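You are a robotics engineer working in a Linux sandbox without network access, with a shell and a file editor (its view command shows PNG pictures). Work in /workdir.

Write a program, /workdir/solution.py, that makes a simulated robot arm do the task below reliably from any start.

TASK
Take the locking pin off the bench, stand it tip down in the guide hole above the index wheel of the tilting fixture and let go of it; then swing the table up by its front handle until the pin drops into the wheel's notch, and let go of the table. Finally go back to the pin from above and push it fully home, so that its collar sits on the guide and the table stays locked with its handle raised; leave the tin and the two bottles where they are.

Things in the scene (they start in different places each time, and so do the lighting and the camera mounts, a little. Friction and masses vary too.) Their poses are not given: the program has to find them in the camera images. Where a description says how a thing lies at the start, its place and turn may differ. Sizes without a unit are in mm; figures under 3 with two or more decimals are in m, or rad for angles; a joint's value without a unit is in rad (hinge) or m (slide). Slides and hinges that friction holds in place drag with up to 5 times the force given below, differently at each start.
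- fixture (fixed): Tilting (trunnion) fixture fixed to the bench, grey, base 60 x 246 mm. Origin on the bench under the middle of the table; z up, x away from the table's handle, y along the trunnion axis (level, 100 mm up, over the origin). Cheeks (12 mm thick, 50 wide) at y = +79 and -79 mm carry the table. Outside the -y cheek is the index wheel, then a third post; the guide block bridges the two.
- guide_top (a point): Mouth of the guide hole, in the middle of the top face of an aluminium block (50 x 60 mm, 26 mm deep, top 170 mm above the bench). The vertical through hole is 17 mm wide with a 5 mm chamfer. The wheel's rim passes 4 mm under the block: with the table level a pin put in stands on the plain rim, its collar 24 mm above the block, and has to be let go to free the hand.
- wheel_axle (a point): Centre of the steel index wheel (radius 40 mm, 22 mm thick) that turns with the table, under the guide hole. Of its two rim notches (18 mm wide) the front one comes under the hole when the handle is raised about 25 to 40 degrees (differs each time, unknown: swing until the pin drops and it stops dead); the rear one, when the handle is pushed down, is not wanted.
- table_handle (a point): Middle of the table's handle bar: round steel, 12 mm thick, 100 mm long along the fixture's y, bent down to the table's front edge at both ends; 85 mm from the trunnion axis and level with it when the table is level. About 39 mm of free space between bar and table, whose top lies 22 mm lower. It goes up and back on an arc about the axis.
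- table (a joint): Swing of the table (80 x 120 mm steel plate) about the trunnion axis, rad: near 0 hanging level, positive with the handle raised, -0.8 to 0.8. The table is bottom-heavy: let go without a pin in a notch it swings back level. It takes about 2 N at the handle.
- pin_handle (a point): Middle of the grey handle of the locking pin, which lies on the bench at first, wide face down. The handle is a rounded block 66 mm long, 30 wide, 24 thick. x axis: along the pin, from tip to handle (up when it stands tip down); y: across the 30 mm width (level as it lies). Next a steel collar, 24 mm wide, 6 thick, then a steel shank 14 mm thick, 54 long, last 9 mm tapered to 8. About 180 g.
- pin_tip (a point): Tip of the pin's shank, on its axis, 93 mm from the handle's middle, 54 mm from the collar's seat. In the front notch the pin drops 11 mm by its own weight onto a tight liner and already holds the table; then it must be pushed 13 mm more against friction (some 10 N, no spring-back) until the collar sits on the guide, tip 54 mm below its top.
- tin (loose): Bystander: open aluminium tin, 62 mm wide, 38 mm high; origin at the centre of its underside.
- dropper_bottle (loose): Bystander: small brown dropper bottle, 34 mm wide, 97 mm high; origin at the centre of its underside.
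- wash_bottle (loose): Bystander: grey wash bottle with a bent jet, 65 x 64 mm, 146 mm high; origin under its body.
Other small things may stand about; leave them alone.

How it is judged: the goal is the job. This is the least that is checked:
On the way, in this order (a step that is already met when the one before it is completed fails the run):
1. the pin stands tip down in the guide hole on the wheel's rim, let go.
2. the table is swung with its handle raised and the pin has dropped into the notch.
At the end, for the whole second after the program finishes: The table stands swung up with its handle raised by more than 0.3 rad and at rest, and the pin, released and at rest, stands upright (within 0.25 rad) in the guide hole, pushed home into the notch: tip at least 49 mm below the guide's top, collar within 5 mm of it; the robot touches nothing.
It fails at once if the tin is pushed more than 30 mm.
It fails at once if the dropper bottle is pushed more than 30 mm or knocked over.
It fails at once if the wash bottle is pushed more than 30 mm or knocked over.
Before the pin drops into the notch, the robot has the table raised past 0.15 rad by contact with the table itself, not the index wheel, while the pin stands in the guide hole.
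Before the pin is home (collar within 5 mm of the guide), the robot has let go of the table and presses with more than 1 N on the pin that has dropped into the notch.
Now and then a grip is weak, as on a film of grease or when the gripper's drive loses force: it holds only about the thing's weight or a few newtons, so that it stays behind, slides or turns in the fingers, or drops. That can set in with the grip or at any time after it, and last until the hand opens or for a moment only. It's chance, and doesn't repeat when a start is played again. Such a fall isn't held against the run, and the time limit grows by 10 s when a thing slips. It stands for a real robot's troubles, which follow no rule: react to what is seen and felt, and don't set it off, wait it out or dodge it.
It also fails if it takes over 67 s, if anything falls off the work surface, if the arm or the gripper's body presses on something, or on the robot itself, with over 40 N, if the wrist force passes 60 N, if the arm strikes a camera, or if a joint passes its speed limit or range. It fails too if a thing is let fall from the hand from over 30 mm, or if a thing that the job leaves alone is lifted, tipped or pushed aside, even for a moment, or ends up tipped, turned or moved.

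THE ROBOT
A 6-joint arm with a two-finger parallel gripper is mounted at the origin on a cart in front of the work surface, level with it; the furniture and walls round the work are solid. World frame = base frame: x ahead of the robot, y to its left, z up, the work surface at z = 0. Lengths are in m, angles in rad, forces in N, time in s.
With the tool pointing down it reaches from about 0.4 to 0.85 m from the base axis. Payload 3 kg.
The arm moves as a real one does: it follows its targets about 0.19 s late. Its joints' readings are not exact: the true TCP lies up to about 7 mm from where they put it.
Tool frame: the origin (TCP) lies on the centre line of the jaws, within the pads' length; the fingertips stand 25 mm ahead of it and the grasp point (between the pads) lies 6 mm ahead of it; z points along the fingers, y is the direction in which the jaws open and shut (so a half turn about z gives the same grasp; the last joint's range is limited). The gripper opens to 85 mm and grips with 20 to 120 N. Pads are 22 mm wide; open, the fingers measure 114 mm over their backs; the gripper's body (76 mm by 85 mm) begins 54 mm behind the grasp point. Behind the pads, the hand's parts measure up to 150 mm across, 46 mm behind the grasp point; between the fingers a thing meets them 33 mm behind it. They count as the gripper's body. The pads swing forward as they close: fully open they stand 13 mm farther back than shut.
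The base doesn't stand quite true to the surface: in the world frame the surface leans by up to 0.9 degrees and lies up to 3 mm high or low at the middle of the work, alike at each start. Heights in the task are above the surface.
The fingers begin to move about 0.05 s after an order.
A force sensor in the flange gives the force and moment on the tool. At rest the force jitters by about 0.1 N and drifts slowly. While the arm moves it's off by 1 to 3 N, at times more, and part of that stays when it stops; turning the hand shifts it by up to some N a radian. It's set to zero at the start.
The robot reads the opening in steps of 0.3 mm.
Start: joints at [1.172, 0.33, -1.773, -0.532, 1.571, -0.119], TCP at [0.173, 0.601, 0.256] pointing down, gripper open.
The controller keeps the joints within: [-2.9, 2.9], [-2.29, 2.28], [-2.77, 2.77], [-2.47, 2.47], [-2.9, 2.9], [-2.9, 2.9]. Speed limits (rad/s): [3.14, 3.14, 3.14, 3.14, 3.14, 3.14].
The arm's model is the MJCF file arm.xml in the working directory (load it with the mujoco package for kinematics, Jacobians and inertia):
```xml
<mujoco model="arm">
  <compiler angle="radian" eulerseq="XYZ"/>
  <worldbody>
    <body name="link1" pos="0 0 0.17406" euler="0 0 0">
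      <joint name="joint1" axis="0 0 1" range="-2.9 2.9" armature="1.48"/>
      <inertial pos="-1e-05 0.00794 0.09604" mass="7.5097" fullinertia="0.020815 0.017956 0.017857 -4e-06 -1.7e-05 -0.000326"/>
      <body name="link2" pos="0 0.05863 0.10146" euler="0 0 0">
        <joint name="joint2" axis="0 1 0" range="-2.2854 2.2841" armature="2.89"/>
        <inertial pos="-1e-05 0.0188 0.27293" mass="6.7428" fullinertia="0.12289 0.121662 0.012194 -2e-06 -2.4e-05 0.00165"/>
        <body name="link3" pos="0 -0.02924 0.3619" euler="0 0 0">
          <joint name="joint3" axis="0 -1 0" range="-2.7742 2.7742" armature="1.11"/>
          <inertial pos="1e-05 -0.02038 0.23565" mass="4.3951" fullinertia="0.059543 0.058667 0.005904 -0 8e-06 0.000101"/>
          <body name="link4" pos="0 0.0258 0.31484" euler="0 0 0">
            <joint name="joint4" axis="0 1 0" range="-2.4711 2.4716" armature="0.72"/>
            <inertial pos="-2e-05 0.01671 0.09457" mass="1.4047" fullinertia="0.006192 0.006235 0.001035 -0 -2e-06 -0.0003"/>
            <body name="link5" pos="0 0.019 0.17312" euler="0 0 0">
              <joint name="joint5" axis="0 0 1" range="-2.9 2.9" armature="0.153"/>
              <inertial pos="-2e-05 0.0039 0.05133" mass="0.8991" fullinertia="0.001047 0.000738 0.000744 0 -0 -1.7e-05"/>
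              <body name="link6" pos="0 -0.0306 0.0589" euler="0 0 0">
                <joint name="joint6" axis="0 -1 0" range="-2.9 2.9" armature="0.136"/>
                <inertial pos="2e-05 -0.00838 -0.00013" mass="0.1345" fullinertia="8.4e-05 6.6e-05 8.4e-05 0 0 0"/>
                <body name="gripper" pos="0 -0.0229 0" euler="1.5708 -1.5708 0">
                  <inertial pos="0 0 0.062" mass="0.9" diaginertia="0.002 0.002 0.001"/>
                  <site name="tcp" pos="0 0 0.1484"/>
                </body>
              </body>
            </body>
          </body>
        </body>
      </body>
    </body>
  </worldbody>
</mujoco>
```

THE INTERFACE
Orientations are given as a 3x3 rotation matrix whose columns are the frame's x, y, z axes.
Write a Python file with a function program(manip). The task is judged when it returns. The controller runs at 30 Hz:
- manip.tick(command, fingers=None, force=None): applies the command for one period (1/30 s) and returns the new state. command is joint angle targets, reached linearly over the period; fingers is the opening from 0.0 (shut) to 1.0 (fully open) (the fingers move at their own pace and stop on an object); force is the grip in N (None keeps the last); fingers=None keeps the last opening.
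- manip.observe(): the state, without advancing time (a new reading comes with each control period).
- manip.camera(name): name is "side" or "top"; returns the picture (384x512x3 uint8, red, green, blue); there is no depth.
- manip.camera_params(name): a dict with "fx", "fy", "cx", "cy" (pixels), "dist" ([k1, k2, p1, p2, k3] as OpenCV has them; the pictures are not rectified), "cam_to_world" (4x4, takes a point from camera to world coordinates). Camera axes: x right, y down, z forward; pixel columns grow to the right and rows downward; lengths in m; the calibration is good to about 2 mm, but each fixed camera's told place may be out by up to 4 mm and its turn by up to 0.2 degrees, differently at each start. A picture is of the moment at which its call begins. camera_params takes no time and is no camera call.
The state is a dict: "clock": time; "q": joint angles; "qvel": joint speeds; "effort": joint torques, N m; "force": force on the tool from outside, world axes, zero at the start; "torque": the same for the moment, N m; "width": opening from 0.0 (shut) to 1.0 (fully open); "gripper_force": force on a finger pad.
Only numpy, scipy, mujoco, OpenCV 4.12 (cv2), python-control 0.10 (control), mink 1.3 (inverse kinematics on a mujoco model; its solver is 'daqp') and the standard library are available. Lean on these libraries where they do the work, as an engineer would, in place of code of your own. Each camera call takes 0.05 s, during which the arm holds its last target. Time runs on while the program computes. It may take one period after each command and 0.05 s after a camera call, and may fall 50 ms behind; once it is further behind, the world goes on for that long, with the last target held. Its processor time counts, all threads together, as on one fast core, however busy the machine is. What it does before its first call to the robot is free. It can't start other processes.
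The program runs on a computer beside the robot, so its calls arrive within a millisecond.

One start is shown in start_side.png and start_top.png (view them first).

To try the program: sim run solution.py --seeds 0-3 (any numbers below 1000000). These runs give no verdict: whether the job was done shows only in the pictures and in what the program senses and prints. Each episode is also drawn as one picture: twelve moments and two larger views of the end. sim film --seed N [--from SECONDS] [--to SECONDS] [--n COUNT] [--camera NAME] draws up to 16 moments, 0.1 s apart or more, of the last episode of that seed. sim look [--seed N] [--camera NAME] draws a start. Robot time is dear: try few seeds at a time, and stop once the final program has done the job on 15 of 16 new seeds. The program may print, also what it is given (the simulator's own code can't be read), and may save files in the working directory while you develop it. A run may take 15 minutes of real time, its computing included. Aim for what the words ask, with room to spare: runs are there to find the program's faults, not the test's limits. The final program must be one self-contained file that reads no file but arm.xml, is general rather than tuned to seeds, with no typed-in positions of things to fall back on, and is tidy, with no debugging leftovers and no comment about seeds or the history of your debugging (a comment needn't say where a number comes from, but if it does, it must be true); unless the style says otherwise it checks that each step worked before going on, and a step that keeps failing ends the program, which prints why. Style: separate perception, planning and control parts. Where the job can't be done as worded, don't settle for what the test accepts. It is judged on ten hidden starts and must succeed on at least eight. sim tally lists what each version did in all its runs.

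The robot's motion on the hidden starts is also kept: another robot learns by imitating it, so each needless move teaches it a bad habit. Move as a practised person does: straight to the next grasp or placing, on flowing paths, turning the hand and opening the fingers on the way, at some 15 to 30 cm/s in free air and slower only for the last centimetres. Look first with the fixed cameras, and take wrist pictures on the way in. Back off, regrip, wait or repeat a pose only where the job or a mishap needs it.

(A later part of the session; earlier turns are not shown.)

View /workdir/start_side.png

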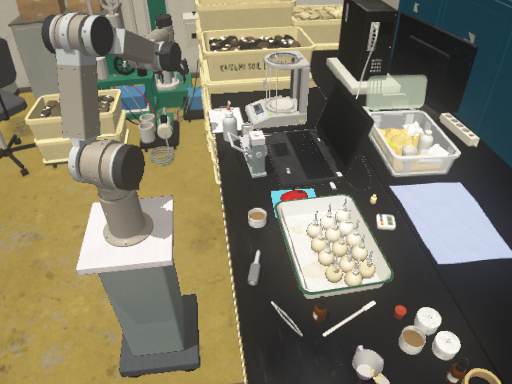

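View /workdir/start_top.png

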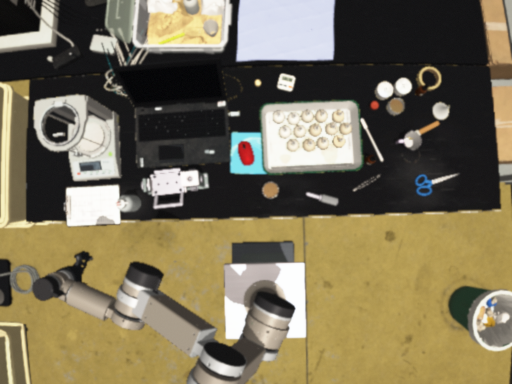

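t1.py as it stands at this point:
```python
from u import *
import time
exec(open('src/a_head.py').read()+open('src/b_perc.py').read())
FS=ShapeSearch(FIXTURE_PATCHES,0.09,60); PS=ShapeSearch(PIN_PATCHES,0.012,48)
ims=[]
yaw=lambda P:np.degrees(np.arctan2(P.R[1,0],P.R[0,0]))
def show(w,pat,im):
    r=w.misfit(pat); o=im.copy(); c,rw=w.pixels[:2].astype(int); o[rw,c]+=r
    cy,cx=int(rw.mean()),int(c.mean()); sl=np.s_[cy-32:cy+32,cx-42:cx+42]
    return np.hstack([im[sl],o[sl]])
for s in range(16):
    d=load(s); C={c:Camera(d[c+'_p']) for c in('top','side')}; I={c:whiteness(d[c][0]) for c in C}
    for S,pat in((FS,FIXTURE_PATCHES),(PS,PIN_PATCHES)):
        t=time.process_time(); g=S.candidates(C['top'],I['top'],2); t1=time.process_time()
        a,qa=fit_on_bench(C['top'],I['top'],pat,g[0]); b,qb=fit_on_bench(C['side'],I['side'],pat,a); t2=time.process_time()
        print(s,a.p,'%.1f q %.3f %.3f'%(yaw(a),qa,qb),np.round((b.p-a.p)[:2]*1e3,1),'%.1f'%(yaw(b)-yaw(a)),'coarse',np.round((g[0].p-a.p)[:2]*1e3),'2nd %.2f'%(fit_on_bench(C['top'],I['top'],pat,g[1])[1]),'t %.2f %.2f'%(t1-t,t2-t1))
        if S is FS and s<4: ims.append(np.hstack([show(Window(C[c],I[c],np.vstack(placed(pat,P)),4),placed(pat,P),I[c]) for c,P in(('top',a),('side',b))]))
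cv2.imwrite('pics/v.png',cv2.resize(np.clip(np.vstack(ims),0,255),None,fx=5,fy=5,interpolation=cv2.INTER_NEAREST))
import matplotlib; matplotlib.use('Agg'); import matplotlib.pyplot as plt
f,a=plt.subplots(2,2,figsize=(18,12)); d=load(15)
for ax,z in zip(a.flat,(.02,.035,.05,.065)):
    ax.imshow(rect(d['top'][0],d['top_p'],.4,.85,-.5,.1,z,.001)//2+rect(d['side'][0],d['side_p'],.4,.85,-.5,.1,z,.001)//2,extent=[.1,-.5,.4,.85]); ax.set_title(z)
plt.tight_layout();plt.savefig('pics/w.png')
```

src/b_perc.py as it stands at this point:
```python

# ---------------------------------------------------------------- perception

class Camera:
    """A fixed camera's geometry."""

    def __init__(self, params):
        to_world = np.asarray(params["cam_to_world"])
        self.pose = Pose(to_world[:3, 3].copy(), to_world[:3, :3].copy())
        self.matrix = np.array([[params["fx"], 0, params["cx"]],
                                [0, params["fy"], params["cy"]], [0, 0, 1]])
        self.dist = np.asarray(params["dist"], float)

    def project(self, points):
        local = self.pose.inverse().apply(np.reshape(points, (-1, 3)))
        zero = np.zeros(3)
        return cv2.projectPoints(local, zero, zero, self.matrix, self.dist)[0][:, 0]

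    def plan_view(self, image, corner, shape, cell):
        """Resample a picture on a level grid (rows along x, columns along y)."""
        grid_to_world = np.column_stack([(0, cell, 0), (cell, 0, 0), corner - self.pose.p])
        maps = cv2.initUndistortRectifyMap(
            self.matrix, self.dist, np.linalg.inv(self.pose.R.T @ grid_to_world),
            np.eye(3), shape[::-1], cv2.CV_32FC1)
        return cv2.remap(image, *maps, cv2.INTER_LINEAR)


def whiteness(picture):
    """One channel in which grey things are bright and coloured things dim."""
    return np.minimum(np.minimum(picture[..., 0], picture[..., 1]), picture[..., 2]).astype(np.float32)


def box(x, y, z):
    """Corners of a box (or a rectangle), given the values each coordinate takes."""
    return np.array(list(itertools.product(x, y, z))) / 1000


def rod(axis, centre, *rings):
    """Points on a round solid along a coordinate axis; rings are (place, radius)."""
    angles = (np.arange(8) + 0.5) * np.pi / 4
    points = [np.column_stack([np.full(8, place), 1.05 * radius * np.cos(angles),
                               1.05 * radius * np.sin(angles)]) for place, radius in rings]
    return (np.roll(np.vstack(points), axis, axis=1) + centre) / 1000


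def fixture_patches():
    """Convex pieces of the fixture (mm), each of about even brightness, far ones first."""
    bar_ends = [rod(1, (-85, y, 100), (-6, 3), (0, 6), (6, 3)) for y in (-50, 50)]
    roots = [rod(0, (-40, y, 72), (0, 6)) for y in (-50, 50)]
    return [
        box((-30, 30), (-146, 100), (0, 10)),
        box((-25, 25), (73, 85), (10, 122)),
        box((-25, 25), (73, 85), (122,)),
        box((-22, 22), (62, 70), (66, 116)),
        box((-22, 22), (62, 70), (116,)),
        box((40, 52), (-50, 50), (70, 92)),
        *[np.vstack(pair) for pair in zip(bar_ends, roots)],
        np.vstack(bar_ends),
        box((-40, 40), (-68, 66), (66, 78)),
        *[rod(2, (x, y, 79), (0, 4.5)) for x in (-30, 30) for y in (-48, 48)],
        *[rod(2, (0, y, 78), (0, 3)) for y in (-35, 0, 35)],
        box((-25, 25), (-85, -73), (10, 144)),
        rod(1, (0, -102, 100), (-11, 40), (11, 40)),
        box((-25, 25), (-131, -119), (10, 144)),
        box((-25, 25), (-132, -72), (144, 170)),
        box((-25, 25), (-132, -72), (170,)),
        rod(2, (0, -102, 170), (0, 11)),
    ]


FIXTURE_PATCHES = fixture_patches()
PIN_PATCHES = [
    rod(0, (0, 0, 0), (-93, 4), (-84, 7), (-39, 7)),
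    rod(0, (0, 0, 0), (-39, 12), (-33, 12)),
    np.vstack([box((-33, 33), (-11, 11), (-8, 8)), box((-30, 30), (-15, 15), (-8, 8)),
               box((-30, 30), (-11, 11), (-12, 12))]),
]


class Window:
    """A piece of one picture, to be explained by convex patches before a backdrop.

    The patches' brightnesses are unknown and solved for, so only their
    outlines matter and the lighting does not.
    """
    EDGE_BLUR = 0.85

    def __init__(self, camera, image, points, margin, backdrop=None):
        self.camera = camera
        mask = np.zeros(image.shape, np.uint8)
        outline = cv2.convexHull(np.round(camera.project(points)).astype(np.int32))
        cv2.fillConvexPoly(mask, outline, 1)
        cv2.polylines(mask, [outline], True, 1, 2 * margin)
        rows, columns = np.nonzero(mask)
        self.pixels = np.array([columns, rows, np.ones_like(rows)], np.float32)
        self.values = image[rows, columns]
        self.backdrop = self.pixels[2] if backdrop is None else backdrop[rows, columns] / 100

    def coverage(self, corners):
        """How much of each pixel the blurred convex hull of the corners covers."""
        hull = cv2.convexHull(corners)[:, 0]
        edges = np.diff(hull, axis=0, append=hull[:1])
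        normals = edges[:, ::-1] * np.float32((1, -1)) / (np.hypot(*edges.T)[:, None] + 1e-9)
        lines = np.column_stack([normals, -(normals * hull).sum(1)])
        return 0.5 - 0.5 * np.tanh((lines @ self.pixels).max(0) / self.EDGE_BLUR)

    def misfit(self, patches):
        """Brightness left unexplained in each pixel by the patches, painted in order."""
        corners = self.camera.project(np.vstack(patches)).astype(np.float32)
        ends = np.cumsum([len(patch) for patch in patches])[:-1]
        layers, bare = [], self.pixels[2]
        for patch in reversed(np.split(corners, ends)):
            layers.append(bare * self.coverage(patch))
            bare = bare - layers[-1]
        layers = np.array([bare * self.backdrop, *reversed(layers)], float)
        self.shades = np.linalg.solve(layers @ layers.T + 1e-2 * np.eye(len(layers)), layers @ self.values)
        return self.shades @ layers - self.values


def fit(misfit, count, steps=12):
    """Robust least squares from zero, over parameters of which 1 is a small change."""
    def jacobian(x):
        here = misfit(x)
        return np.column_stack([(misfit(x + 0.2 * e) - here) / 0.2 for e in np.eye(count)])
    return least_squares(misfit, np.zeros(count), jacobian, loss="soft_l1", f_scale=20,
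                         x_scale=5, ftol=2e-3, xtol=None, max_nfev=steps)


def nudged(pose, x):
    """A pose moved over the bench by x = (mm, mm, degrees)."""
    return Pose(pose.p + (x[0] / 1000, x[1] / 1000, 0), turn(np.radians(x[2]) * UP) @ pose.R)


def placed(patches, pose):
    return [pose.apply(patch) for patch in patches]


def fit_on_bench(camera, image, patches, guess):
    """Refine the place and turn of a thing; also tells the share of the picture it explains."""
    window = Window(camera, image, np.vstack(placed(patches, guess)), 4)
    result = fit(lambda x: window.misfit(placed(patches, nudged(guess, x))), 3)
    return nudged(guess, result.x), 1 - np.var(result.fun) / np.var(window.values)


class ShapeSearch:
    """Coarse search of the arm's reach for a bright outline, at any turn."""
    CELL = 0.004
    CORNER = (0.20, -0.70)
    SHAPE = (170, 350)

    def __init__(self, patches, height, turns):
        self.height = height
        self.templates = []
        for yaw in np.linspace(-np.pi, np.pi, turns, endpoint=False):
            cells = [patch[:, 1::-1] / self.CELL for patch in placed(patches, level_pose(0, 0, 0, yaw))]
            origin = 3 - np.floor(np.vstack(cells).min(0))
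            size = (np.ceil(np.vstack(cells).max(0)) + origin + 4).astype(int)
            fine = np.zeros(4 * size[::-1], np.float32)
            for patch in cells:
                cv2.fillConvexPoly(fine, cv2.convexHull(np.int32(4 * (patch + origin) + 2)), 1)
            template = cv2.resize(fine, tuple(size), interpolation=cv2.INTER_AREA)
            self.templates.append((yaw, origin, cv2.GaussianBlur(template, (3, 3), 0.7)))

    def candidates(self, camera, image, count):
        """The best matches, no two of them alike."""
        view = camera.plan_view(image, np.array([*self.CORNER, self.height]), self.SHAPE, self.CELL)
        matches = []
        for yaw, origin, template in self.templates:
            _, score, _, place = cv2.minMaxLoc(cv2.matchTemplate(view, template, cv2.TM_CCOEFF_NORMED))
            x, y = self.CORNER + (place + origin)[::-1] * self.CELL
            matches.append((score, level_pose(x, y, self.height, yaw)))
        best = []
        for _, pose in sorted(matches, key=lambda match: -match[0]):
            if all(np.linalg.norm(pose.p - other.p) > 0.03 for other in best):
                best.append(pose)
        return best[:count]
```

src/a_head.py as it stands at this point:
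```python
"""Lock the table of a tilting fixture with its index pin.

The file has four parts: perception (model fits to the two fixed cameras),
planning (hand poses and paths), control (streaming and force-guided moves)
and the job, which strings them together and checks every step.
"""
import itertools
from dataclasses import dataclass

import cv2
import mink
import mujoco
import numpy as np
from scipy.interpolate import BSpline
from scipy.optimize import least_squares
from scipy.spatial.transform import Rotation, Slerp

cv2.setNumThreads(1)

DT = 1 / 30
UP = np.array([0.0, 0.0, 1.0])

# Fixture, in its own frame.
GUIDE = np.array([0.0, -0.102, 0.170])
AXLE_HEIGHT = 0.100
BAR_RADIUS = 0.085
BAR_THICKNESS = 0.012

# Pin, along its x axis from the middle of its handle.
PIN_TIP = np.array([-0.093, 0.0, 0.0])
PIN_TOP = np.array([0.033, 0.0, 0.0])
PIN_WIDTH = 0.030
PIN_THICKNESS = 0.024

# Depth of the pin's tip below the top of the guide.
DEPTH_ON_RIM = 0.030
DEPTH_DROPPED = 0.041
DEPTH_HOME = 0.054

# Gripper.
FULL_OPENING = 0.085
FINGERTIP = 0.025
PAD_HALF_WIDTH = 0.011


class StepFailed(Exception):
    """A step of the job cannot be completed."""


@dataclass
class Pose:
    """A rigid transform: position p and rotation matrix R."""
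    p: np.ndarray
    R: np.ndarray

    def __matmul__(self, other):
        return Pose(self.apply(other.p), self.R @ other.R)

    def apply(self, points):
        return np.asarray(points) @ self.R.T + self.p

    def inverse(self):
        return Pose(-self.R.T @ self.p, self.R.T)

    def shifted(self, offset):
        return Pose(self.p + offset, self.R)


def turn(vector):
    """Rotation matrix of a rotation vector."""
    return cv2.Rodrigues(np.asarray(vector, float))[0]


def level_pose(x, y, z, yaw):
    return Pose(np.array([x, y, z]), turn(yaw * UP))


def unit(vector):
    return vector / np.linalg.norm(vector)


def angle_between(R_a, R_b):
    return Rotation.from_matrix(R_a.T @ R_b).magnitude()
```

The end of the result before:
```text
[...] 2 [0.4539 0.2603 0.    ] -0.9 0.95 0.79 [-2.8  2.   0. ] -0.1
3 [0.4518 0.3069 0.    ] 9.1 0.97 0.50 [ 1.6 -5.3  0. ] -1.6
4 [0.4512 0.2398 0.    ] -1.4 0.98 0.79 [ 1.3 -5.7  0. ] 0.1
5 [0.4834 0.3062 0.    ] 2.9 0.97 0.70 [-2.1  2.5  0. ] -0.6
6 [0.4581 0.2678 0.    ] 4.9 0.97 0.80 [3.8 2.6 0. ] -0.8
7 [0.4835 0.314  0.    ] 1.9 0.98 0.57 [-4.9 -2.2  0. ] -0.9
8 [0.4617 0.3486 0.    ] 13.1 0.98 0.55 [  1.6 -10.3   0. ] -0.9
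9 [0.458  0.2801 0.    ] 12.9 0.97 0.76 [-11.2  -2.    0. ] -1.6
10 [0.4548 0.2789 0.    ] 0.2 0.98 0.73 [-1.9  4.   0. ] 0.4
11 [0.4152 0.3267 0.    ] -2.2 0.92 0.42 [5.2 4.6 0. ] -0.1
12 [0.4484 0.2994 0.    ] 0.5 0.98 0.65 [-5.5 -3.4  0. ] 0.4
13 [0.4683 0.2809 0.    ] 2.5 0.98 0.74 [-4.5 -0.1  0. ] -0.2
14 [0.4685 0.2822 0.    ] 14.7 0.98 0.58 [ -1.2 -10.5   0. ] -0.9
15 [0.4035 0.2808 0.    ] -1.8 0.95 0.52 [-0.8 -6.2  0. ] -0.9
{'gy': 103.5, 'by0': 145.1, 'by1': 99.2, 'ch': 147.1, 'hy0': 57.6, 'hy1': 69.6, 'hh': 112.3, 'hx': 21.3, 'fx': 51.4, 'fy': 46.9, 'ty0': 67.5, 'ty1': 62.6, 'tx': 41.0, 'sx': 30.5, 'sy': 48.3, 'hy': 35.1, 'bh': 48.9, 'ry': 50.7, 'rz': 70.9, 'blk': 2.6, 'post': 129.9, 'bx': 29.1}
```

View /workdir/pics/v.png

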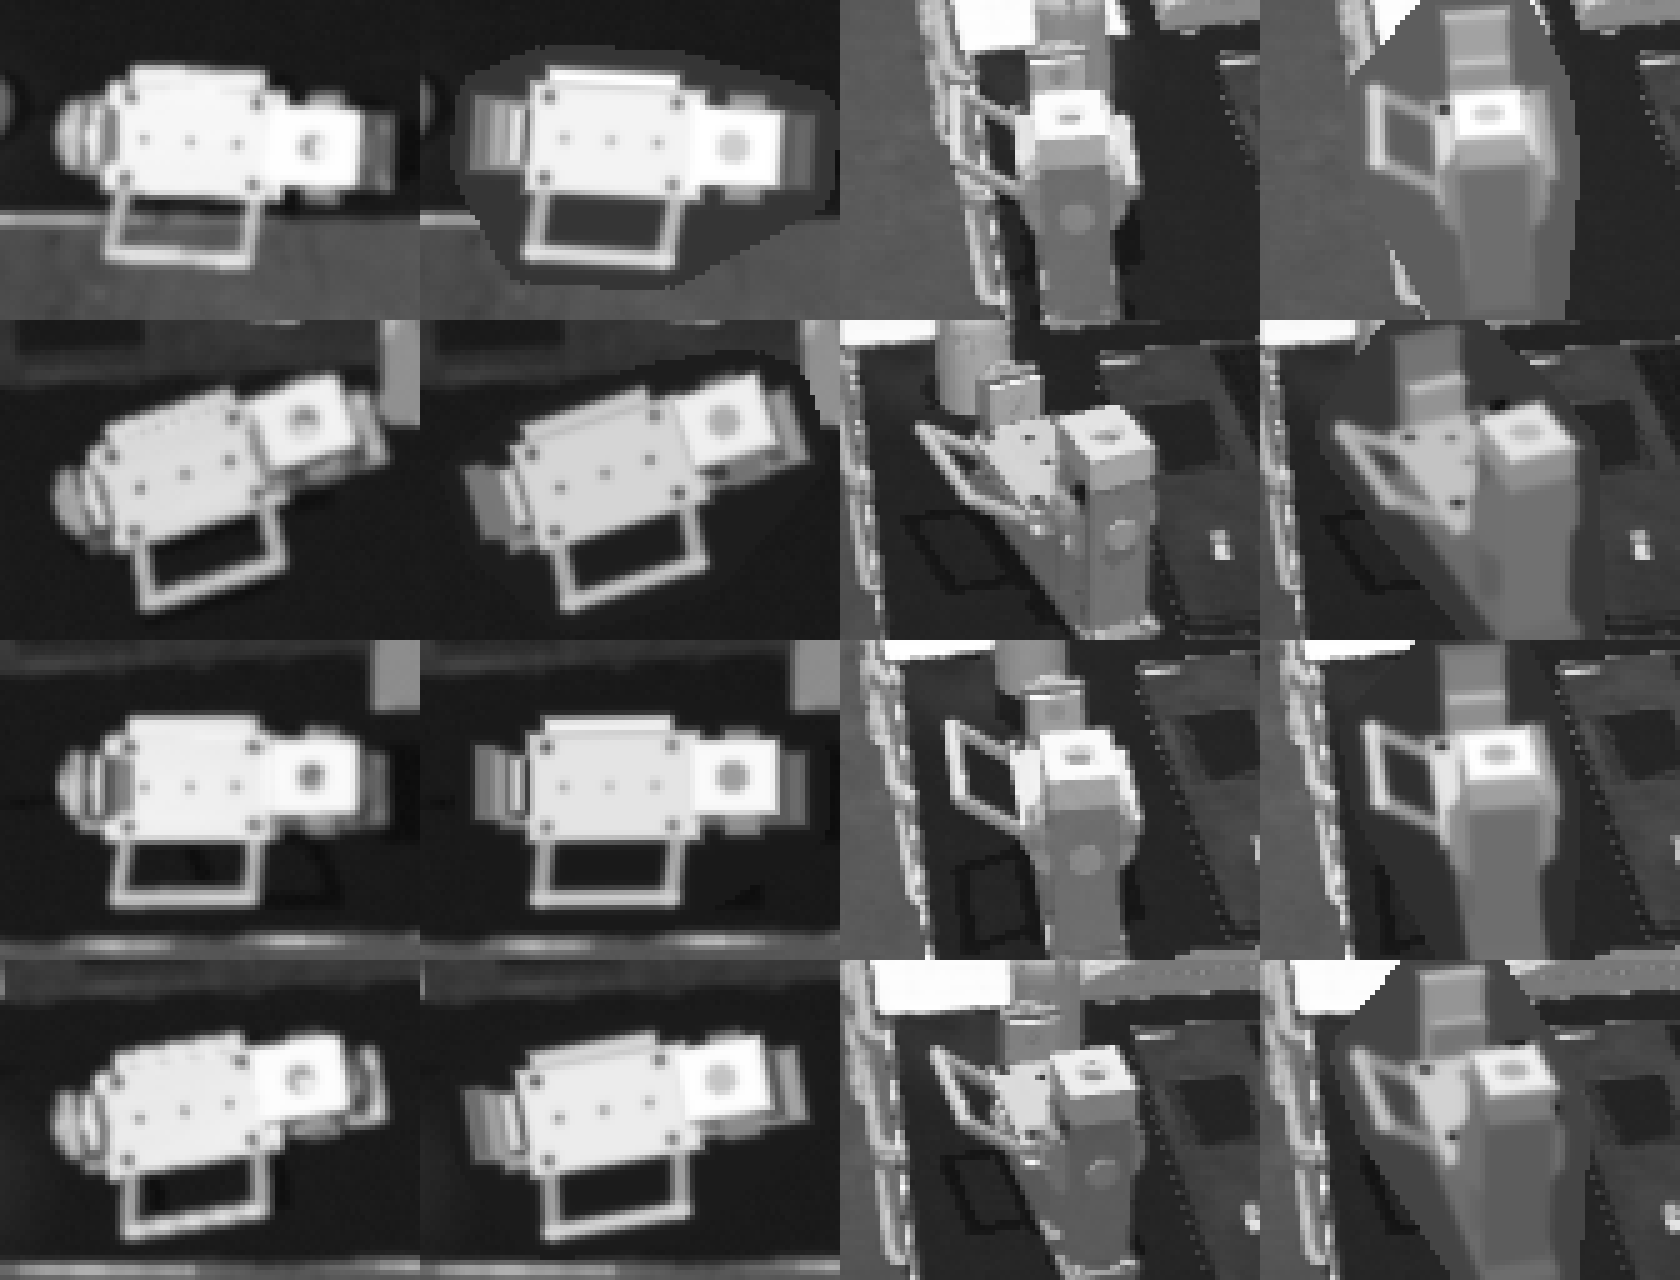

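```bash
cd /workdir; python - <<'E'
import re
h=open('src/a_head.py').read().replace('-0.102','-0.103'); open('src/a_head.py','w').write(h)
s=open('src/b_perc.py').read()
a=s.index('def fixture_patches'); b=s.index('PIN_PATCHES = [')
s=s[:a]+'''# Models: convex patches (sizes in mm), each of about even brightness, far ones first.
BAR_ENDS = [rod(1, (-85, y, 100), (-6, 3), (0, 6), (6, 3)) for y in (-49, 49)]
BAR_ROOTS = [rod(0, (-40, y, 72), (0, 6)) for y in (-50, 50)]
TABLE_PATCHES = [
    box((-21, 21), (58, 69), (66, 112)),
    box((-21, 21), (58, 69), (112,)),
    box((40, 51), (-47, 47), (70, 92)),
    *[np.vstack(pair) for pair in zip(BAR_ENDS, BAR_ROOTS)],
    np.vstack(BAR_ENDS),
    box((-41, 41), (-67, 63), (66, 78)),
    *[rod(2, (x, y, 79), (0, 4.5)) for x in (-30, 30) for y in (-48, 48)],
    *[rod(2, (0, y, 78), (0, 3)) for y in (-35, 0, 35)],
]
GUIDE_BLOCK = box((-25, 25), (-133, -73), (144, 170))
TOWER_PATCHES = [
    box((-25, 25), (-85, -73), (10, 144)),
    rod(1, (0, -103, 100), (-11, 40), (11, 40)),
    box((-25, 25), (-133, -121), (10, 144)),
    GUIDE_BLOCK,
    box((-25, 25), (-133, -73), (170,)),
    rod(2, (0, -103, 170), (0, 11)),
]
FIXTURE_PATCHES = [
    box((-30, 30), (-146, 100), (0, 10)),
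    box((-25, 25), (73, 85), (10, 122)),
    box((-25, 25), (73, 85), (122,)),
    *TABLE_PATCHES,
    *TOWER_PATCHES,
]
'''+s[b:]
open('src/b_perc.py','w').write(s)
E
cat > src/c_scene.py <<'E'

class Perception:
    """Finds the fixture and the pin, and watches them while the job goes on."""
    NAMES = ("top", "side")
    SIDE_WEIGHT = np.array([0.5, 0.3, 0.0])

    def __init__(self, manip):
        self.fixture_search = ShapeSearch(FIXTURE_PATCHES, AXLE_HEIGHT, 60)
        self.pin_search = ShapeSearch(PIN_PATCHES, PIN_THICKNESS / 2, 48)
        self.manip = manip
        self.cameras = {name: Camera(manip.camera_params(name)) for name in self.NAMES}

    def look(self):
        self.pictures = {name: self.manip.camera(name) for name in self.NAMES}
        self.images = {name: whiteness(picture) for name, picture in self.pictures.items()}

    def find_fixture(self):
        top, image = self.cameras["top"], self.images["top"]
        guess = self.fixture_search.candidates(top, image, 1)[0].shifted(-AXLE_HEIGHT * UP)
        pose, quality = fit_on_bench(top, image, FIXTURE_PATCHES, guess)
        if quality < 0.75:
            raise StepFailed("the fixture is not to be seen")
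        shifts = {name: self.guide_shift(name, pose) for name in self.NAMES}
        agreed = shifts["top"] + self.SIDE_WEIGHT * (shifts["side"] - shifts["top"])
        for name, camera in self.cameras.items():
            camera.pose = camera.pose.shifted(agreed - shifts[name])
        self.fixture = pose.shifted(agreed)
        self.backdrops = self.images
        print('fixture',self.fixture.p,quality,shifts) #D
        return self.fixture

    def guide_shift(self, name, fixture):
        """Where one camera sees the guide, as a level shift of the given fixture pose."""
        pose = fixture
        for part, margin in ((np.vstack(TOWER_PATCHES), 4), (GUIDE_BLOCK, 2)):
            window = Window(self.cameras[name], self.images[name], pose.apply(part), margin)
            result = fit(lambda x: window.misfit(placed(FIXTURE_PATCHES, nudged(pose, (*x, 0)))), 2)
            pose = nudged(pose, (*result.x, 0))
        return pose.p - fixture.p

    def find_lying_pin(self):
        top, image = self.cameras["top"], self.images["top"]
        fits = [fit_on_bench(top, image, PIN_PATCHES, guess) for guess in self.pin_search.candidates(top, image, 3)]
        pose, quality = max(fits, key=lambda item: item[1])
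        if quality < 0.85:
            return None
        other, quality = fit_on_bench(self.cameras["side"], self.images["side"], PIN_PATCHES, pose)
        print('pin',pose.p,other.p-pose.p,quality) #D
        if quality > 0.75 and np.linalg.norm(other.p - pose.p) < 0.008:
            pose = pose.shifted(self.SIDE_WEIGHT * (other.p - pose.p))
        return pose

E
cat > src/d_plan.py <<'E'

# ------------------------------------------------------------------ planning

class Kinematics:
    """Forward and inverse kinematics of the arm."""
    LIMITS = np.array([2.9, 2.28, 2.77, 2.47, 2.9, 2.9]) - 0.04

    def __init__(self):
        model = mujoco.MjModel.from_xml_path("arm.xml")
        self.model, self.data = model, mujoco.MjData(model)
        self.configuration = mink.Configuration(model)
        self.task = mink.FrameTask("tcp", "site", position_cost=1.0, orientation_cost=0.3, lm_damping=0.1)
        self.limits = [mink.ConfigurationLimit(model, min_distance_from_limits=0.04)]

    def forward(self, q):
        self.data.qpos[:] = q
        mujoco.mj_kinematics(self.model, self.data)
        return Pose(self.data.site_xpos[0].copy(), self.data.site_xmat[0].reshape(3, 3).copy())

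    def inverse(self, pose, near):
        """Joint angles near the given ones that reach a pose, or None."""
        self.task.set_target(mink.SE3.from_rotation_and_translation(mink.SO3.from_matrix(pose.R), pose.p))
        self.configuration.update(near)
        for _ in range(40):
            if np.abs(self.task.compute_error(self.configuration)).max() < 2e-5:
                return self.configuration.q
            velocity = mink.solve_ik(self.configuration, [self.task], 1.0, "daqp", 1e-8, limits=self.limits)
            self.configuration.integrate_inplace(velocity, 1.0)
        return None

    def elbow_room(self, q):
        """Level distance of the fourth joint from the base's axis."""
        self.forward(q)
        return np.hypot(*self.data.body("link4").xpos[:2])


def timed_path(kinematics, knots, speed, end_speed=0.0):
    """Joint targets, one a period, on a curve that rounds the corners between joint knots."""
    acceleration, samples = 0.7, 150
    degree = min(2, len(knots) - 1)
    breaks = np.pad(np.linspace(0, 1, len(knots) - degree + 1), degree, "edge")
    curve = BSpline(breaks, np.array(knots), degree)
    along = np.linspace(0, 1, samples)
    q = curve(along)
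    points = np.column_stack([[kinematics.forward(row).p for row in q], 0.1 * q])
    moves = np.diff(points, axis=0)
    lengths = np.linalg.norm(moves, axis=1) + 1e-9
    curvature = np.linalg.norm(np.diff(moves / lengths[:, None], axis=0), axis=1) / lengths[1:]
    speeds = np.r_[0, np.minimum(speed, np.sqrt(acceleration / (curvature + 1e-9))), end_speed]
    for i in range(1, samples):
        speeds[i] = min(speeds[i], np.sqrt(speeds[i - 1] ** 2 + 2 * acceleration * lengths[i - 1]))
    for i in reversed(range(samples - 1)):
        speeds[i] = min(speeds[i], np.sqrt(speeds[i + 1] ** 2 + 1.4 * acceleration * lengths[i]))
    times = np.r_[0, np.cumsum(2 * lengths / (speeds[1:] + speeds[:-1]))]
    ticks = np.linspace(0, times[-1], int(np.ceil(times[-1] / DT)) + 1)[1:]
    distances = np.r_[0, np.cumsum(lengths)]
    return curve(np.interp(CubicHermiteSpline(times, distances, speeds)(ticks), distances, along))

E
sed -i 's/import BSpline/import BSpline, CubicHermiteSpline/' src/a_head.py
cat > exp1.py <<'E'
class Arm:
    def __init__(s,manip,kin):
        s.manip=manip; s.kin=kin; s.state=manip.observe(); s.q=s.state['q'].copy()
    def tick(s,q=None,opening=None,grip=None):
        if q is not None: s.q=q
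        s.state=s.manip.tick(s.q,None if opening is None else opening/FULL_OPENING,grip)
    @property
    def pose(s): return s.kin.forward(s.state['q'])
    @property
    def target(s): return s.kin.forward(s.q)
    def wait(s,t,**k):
        for _ in range(round(t*30)): s.tick(**k)
    def travel(s,poses,speed=.33,end=0,opening=None):
        k=[s.q]
        for p in poses: k.append(s.kin.inverse(p,k[-1]))
        print('t %.1f'%s.state['clock'],k[-1],s.kin.elbow_room(k[-1]))
        for q in timed_path(s.kin,k,speed,end): s.tick(q,opening)
    def guard(s,d,dist,v,lim,g=0):
        f0=s.state['force'].copy(); P=s.target
        for i in range(int(dist/v*30)):
            f=s.state['force']-f0
            if -f@d>lim: print('contact',s.pose.p,f); return True
            P=P.shifted(d*v*DT+g*DT*(f-d*(f@d))); s.tick(s.kin.inverse(P,s.q))
        return False
def program(manip):
    kin=Kinematics(); eye=Perception(manip); arm=Arm(manip,kin)
    eye.look(); F=eye.find_fixture(); P=eye.find_lying_pin()
    a=np.radians(35); z=np.array([-np.sin(a),0,-np.cos(a)])
    y=np.array([0,1.,0]); print(arm.pose.R)
    Rs=turn(UP*(np.arctan2(P.p[1],P.p[0])-1.2))@arm.pose.R
    if (P.R@y)@Rs[:,1]<0: y=-y
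    G=Pose(np.array([0.002,0,0.018]),np.column_stack([np.cross(y,z),y,z]))
    H=P@G
    mid=Pose(np.array([.44,0.05,.27]),turn(UP*.5)@H.R)
    arm.travel([mid,H.shifted(.1*UP),H.shifted(.012*UP)],opening=.052)
    arm.wait(.4); eye.look()
    arm.guard(-UP,.03,.012,4); c=arm.pose; print('touch dz',c.p-H.p); arm.wait(.4); print('after',arm.state['force'],arm.pose.p-c.p,arm.target.p-c.p)
    arm.travel([H.shifted(UP*(c.p[2]-H.p[2]+.007))])
    arm.wait(.8,opening=0,grip=80); print('w',arm.state['width']*85)
    G=P.inverse()@H
    S=Pose(F.apply(GUIDE)+UP*.093,F.R@np.column_stack([UP,[1,0,0],[0,1,0]]))
    I=S@G
    arm.travel([H.shifted(.1*UP),Pose(.7*H.p+.3*I.p+UP*.18,Slerp([0,1],Rotation.from_matrix([H.R,I.R]))(.4).as_matrix()),I.shifted(.06*UP),I.shifted(.015*UP)])
    arm.wait(.5); eye.look(); LOG['hover']=(len(LOG['img'])-2,arm.pose.p,arm.pose.R,G.p,G.R)
    hit=arm.guard(-UP,.055,.012,6,.0004); arm.wait(.3); print('ins',arm.pose.p-I.p)
    if (arm.pose.p-I.p)[2]>-.02: return
    off=arm.pose.p-I.p+.03*UP
    arm.travel([arm.target.shifted(.002*UP)]); eye.look()
    arm.wait(.4,opening=.055)
    T=arm.target
    yb=F.R[:,0]*np.sign(F.R[:,0]@T.R[:,1]); Rb=np.column_stack([np.cross(yb,-UP),yb,-UP])
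    bar=lambda t:Pose(F.apply([-.085*np.cos(t),0,.1+.085*np.sin(t)+.008]),Rb)
    arm.travel([T.shifted(-.05*T.R[:,2]),bar(0).shifted(.14*UP),bar(0).shifted(.05*UP),bar(0)],opening=.045)
    arm.wait(.3); eye.look(); f0=arm.state['force'].copy()
    arm.wait(.6,opening=0,grip=30); r=0;t=0
    while t<.8:
        t+=.25*DT; f=F.R.T@(arm.state['force']-f0); e=np.array([-np.cos(t),0,np.sin(t)]); tg=np.array([np.sin(t),0,np.cos(t)])
        r+=.0003*DT*(f@e)
        if -f@tg>14: break
        arm.tick(kin.inverse(bar(t).shifted(F.R@e*r),arm.q))
    print('stop',t,r,f); arm.wait(.4); eye.look()
    arm.wait(.5,opening=.04); eye.look()
    T=arm.target; U=Pose(F.apply(GUIDE+[.004,0,0])+UP*(.085+.025),Rb)
    arm.travel([T.shifted(.05*UP)])
    arm.travel([Pose(np.r_[T.p[:2],.33],Rb),U.shifted(.05*UP),U.shifted(.012*UP)],opening=0)
    arm.wait(.3); eye.look()
    arm.guard(-UP,.04,.008,40); print('push',arm.pose.p-U.p); eye.look()
    arm.travel([U.shifted(.04*UP)]); arm.wait(.3); eye.look()
E
cat > wrap.py <<'E'

import pickle as _pk, hashlib as _hl, traceback as _tb
np.set_printoptions(precision=4,suppress=True,linewidth=200)
LOG={'tick':[],'img':[]}
class _M:
    def __init__(s,m): s.m=m
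    def tick(s,c,fingers=None,force=None):
        st=s.m.tick(c,fingers,force); LOG['tick'].append((np.array(c),fingers,st)); return st
    def observe(s): return s.m.observe()
    def camera(s,n):
        st=s.m.observe(); im=s.m.camera(n); LOG['img'].append((n,st,im)); return im
    def camera_params(s,n): return s.m.camera_params(n)
_prog=program
def program(manip):
    try: _prog(_M(manip))
    except Exception: print(_tb.format_exc())
    finally:
        LOG['p']={n:manip.camera_params(n) for n in('top','side')}
        h=_hl.md5(np.array(LOG['p']['top']['cam_to_world']).tobytes()).hexdigest()[:6]
        _pk.dump(LOG,open(f'data/r_{h}.pkl','wb')); print('LOGID',h)
E
cat > go.sh <<'E'
#!/bin/bash
sim run dev.py --seeds $1 > out.txt; cat out.txt; cat out.txt >> all_out.txt
awk '/^seed/{s=$2; sub(":","",s)} /LOGID/{print "mv data/r_"$2".pkl data/r"s".pkl"}' out.txt | sh
E
chmod +x go.sh
cat > pl.py <<'E'
import sys,pickle,mujoco,numpy as np,matplotlib; matplotlib.use('Agg'); import matplotlib.pyplot as plt
m=mujoco.MjModel.from_xml_path('arm.xml'); d=mujoco.MjData(m)
def fk(q): d.qpos[:]=q; mujoco.mj_kinematics(m,d); return d.site_xpos[0].copy()
L=pickle.load(open(f'data/r{sys.argv[1]}.pkl','rb'))['tick']
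rs=[tuple(map(float,a.split(':'))) for a in sys.argv[2:]] or [(0,99)]
f,A=plt.subplots(5,len(rs),figsize=(19,13),sharex='col',squeeze=False)
for a,(t0,t1) in zip(A.T,rs):
    l=[x for x in L if t0<=x[2]['clock']<=t1]; t=np.array([x[2]['clock'] for x in l])
    c=np.array([fk(x[0]) for x in l])*1e3; p=np.array([fk(x[2]['q']) for x in l])*1e3
    for i,k in enumerate('rgb'): a[0].plot(t,c[:,i]-p[0,i],k+'--',t,p[:,i]-p[0,i],k); a[1].plot(t,[x[2]['force'][i] for x in l],k); a[2].plot(t,[x[2]['torque'][i] for x in l],k)
    a[3].plot(t,[x[2]['width']*85 for x in l],t,[x[2]['gripper_force'] for x in l])
    a[4].plot(t[1:],np.linalg.norm(np.diff(p,axis=0),axis=1)/np.diff(t),'.-')
    for x in a: x.grid()
plt.tight_layout(); plt.savefig('pics/p.png')
E
cat src/[a-d]_*.py exp1.py wrap.py > dev.py; time ./go.sh 6; python pl.py 6; ls pics
```

View /workdir/pics/p.png

```text
seed 6: stopped at 7.24 s: the force at the wrist passed 60 N (7.24 s, 0.17 s of it while the program computed)
  peaks (forces smoothed over 0.04 s; joint_speed as a share of its limit): {'wrist_N': 60.62, 'joint_speed': 0.24}
  printed:
    fixture [0.4601 0.2683 0.    ] 0.9716150573854845 {'top': array([0.0005, 0.0007, 0.    ]), 'side': array([ 0.0034, -0.0008,  0.    ])}
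    pin [ 0.4391 -0.2546  0.012 ] [-0.0021  0.0039  0.    ] 0.942845064295638
    [[ 0.2761  0.9611 -0.0005]
     [ 0.9611 -0.2761 -0.0011]
     [-0.0012 -0.0001 -1.    ]]
    t 0.0 [-0.8729  0.5768 -2.153  -0.7933  2.0717  0.8977] 0.32805658680270183
    contact [ 0.4374 -0.2551  0.0162] [-2.6863  2.2557 11.21  ]
    touch dz [-0.0001  0.0002 -0.0138]
seed 6 drawn, picture: /workdir/pics/film_17_6.png
1 run
film_17_6.png
look_1.png
look_2.png
s0.png
s1.png
t0.png
t1.png
v.png
w.png

real	0m33.301s
user	0m0.056s
sys	0m0.029s
Traceback (most recent call last):
  File "/workdir/pl.py", line 4, in <module>
    L=pickle.load(open(f'data/r{sys.argv[1]}.pkl','rb'))['tick']
                  ~~~~^^^^^^^^^^^^^^^^^^^^^^^^^^^^^^^^^
FileNotFoundError: [Errno 2] No such file or directory: 'data/r6.pkl'
```

```text
The path /workdir/pics/p.png does not exist. Please provide a valid path.
```

```bash
cd /workdir; python - <<'E'
s=open('wrap.py').read()
l="        LOG['p']={n:manip.camera_params(n) for n in('top','side')}\n"
s=s.replace(l,'').replace("    def camera_params(s,n): return s.m.camera_params(n)","    def camera_params(s,n):\n        LOG.setdefault('p',{})[n]=s.m.camera_params(n); return LOG['p'][n]")
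open('wrap.py','w').write(s)
s=open('exp1.py').read()
s=s.replace("print('contact',s.pose.p,f); return True","print('contact',s.pose.p,f); s.c=s.pose; s.tick(s.kin.inverse(P.shifted(-d*v*.22),s.q)); return True")
s=s.replace("arm.guard(-UP,.03,.012,4); c=arm.pose","arm.guard(-UP,.03,.008,3); c=arm.c").replace("H.shifted(.012*UP)","H").replace(".055,.012,6",".055,.010,5").replace("c.p[2]-H.p[2]+.007))])","c.p[2]-H.p[2]+.007))]); H=arm.target; P=P.shifted(UP*(c.p[2]-.0228))").replace(".04,.008,40",".04,.005,35")
open('exp1.py','w').write(s)
E
cat src/[a-d]_*.py exp1.py wrap.py > dev.py; time ./go.sh 6; python pl.py 6
```

View /workdir/pics/p.png

```text
seed 6: ran (15.35 s, 0.15 s of it while the program computed)
  peaks (forces smoothed over 0.04 s; joint_speed as a share of its limit): {'wrist_N': 13.93, 'joint_speed': 0.29}
  printed:
    fixture [0.4601 0.2683 0.    ] 0.9716150573854845 {'top': array([0.0005, 0.0007, 0.    ]), 'side': array([ 0.0034, -0.0008,  0.    ])}
    pin [ 0.4391 -0.2546  0.012 ] [-0.0021  0.0039  0.    ] 0.942845064295638
    [[ 0.2761  0.9611 -0.0005]
     [ 0.9611 -0.2761 -0.0011]
     [-0.0012 -0.0001 -1.    ]]
    t 0.0 [-0.8729  0.6135 -2.1541 -0.8311  2.0717  0.8977] 0.32805649792567093
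    contact [ 0.4373 -0.2551  0.0164] [-0.7627  0.5451  3.719 ]
    touch dz [-0.0002  0.0002 -0.0136]
    after [-6.2771 -1.3021 11.7932] [ 0.0001 -0.0001 -0.0003] [ 0.0002 -0.0002  0.0004]
    t 7.0 [-0.8729  0.6338 -2.1541 -0.8514  2.0717  0.8977] 0.32805664057783895
    w 28.426229508196716
    t 8.1 [ 0.525   0.2076 -1.7327  0.1749  0.7349  2.2552] 0.372290506535162
    contact [0.4667 0.183  0.2576] [-8.6216 -2.1741  5.0037]
    ins [-0.0011 -0.0006 -0.0081]
    LOGID 31d939
seed 6 drawn, picture: /workdir/pics/film_18_6.png
1 run

real	0m50.737s
user	0m0.076s
sys	0m0.026s
```

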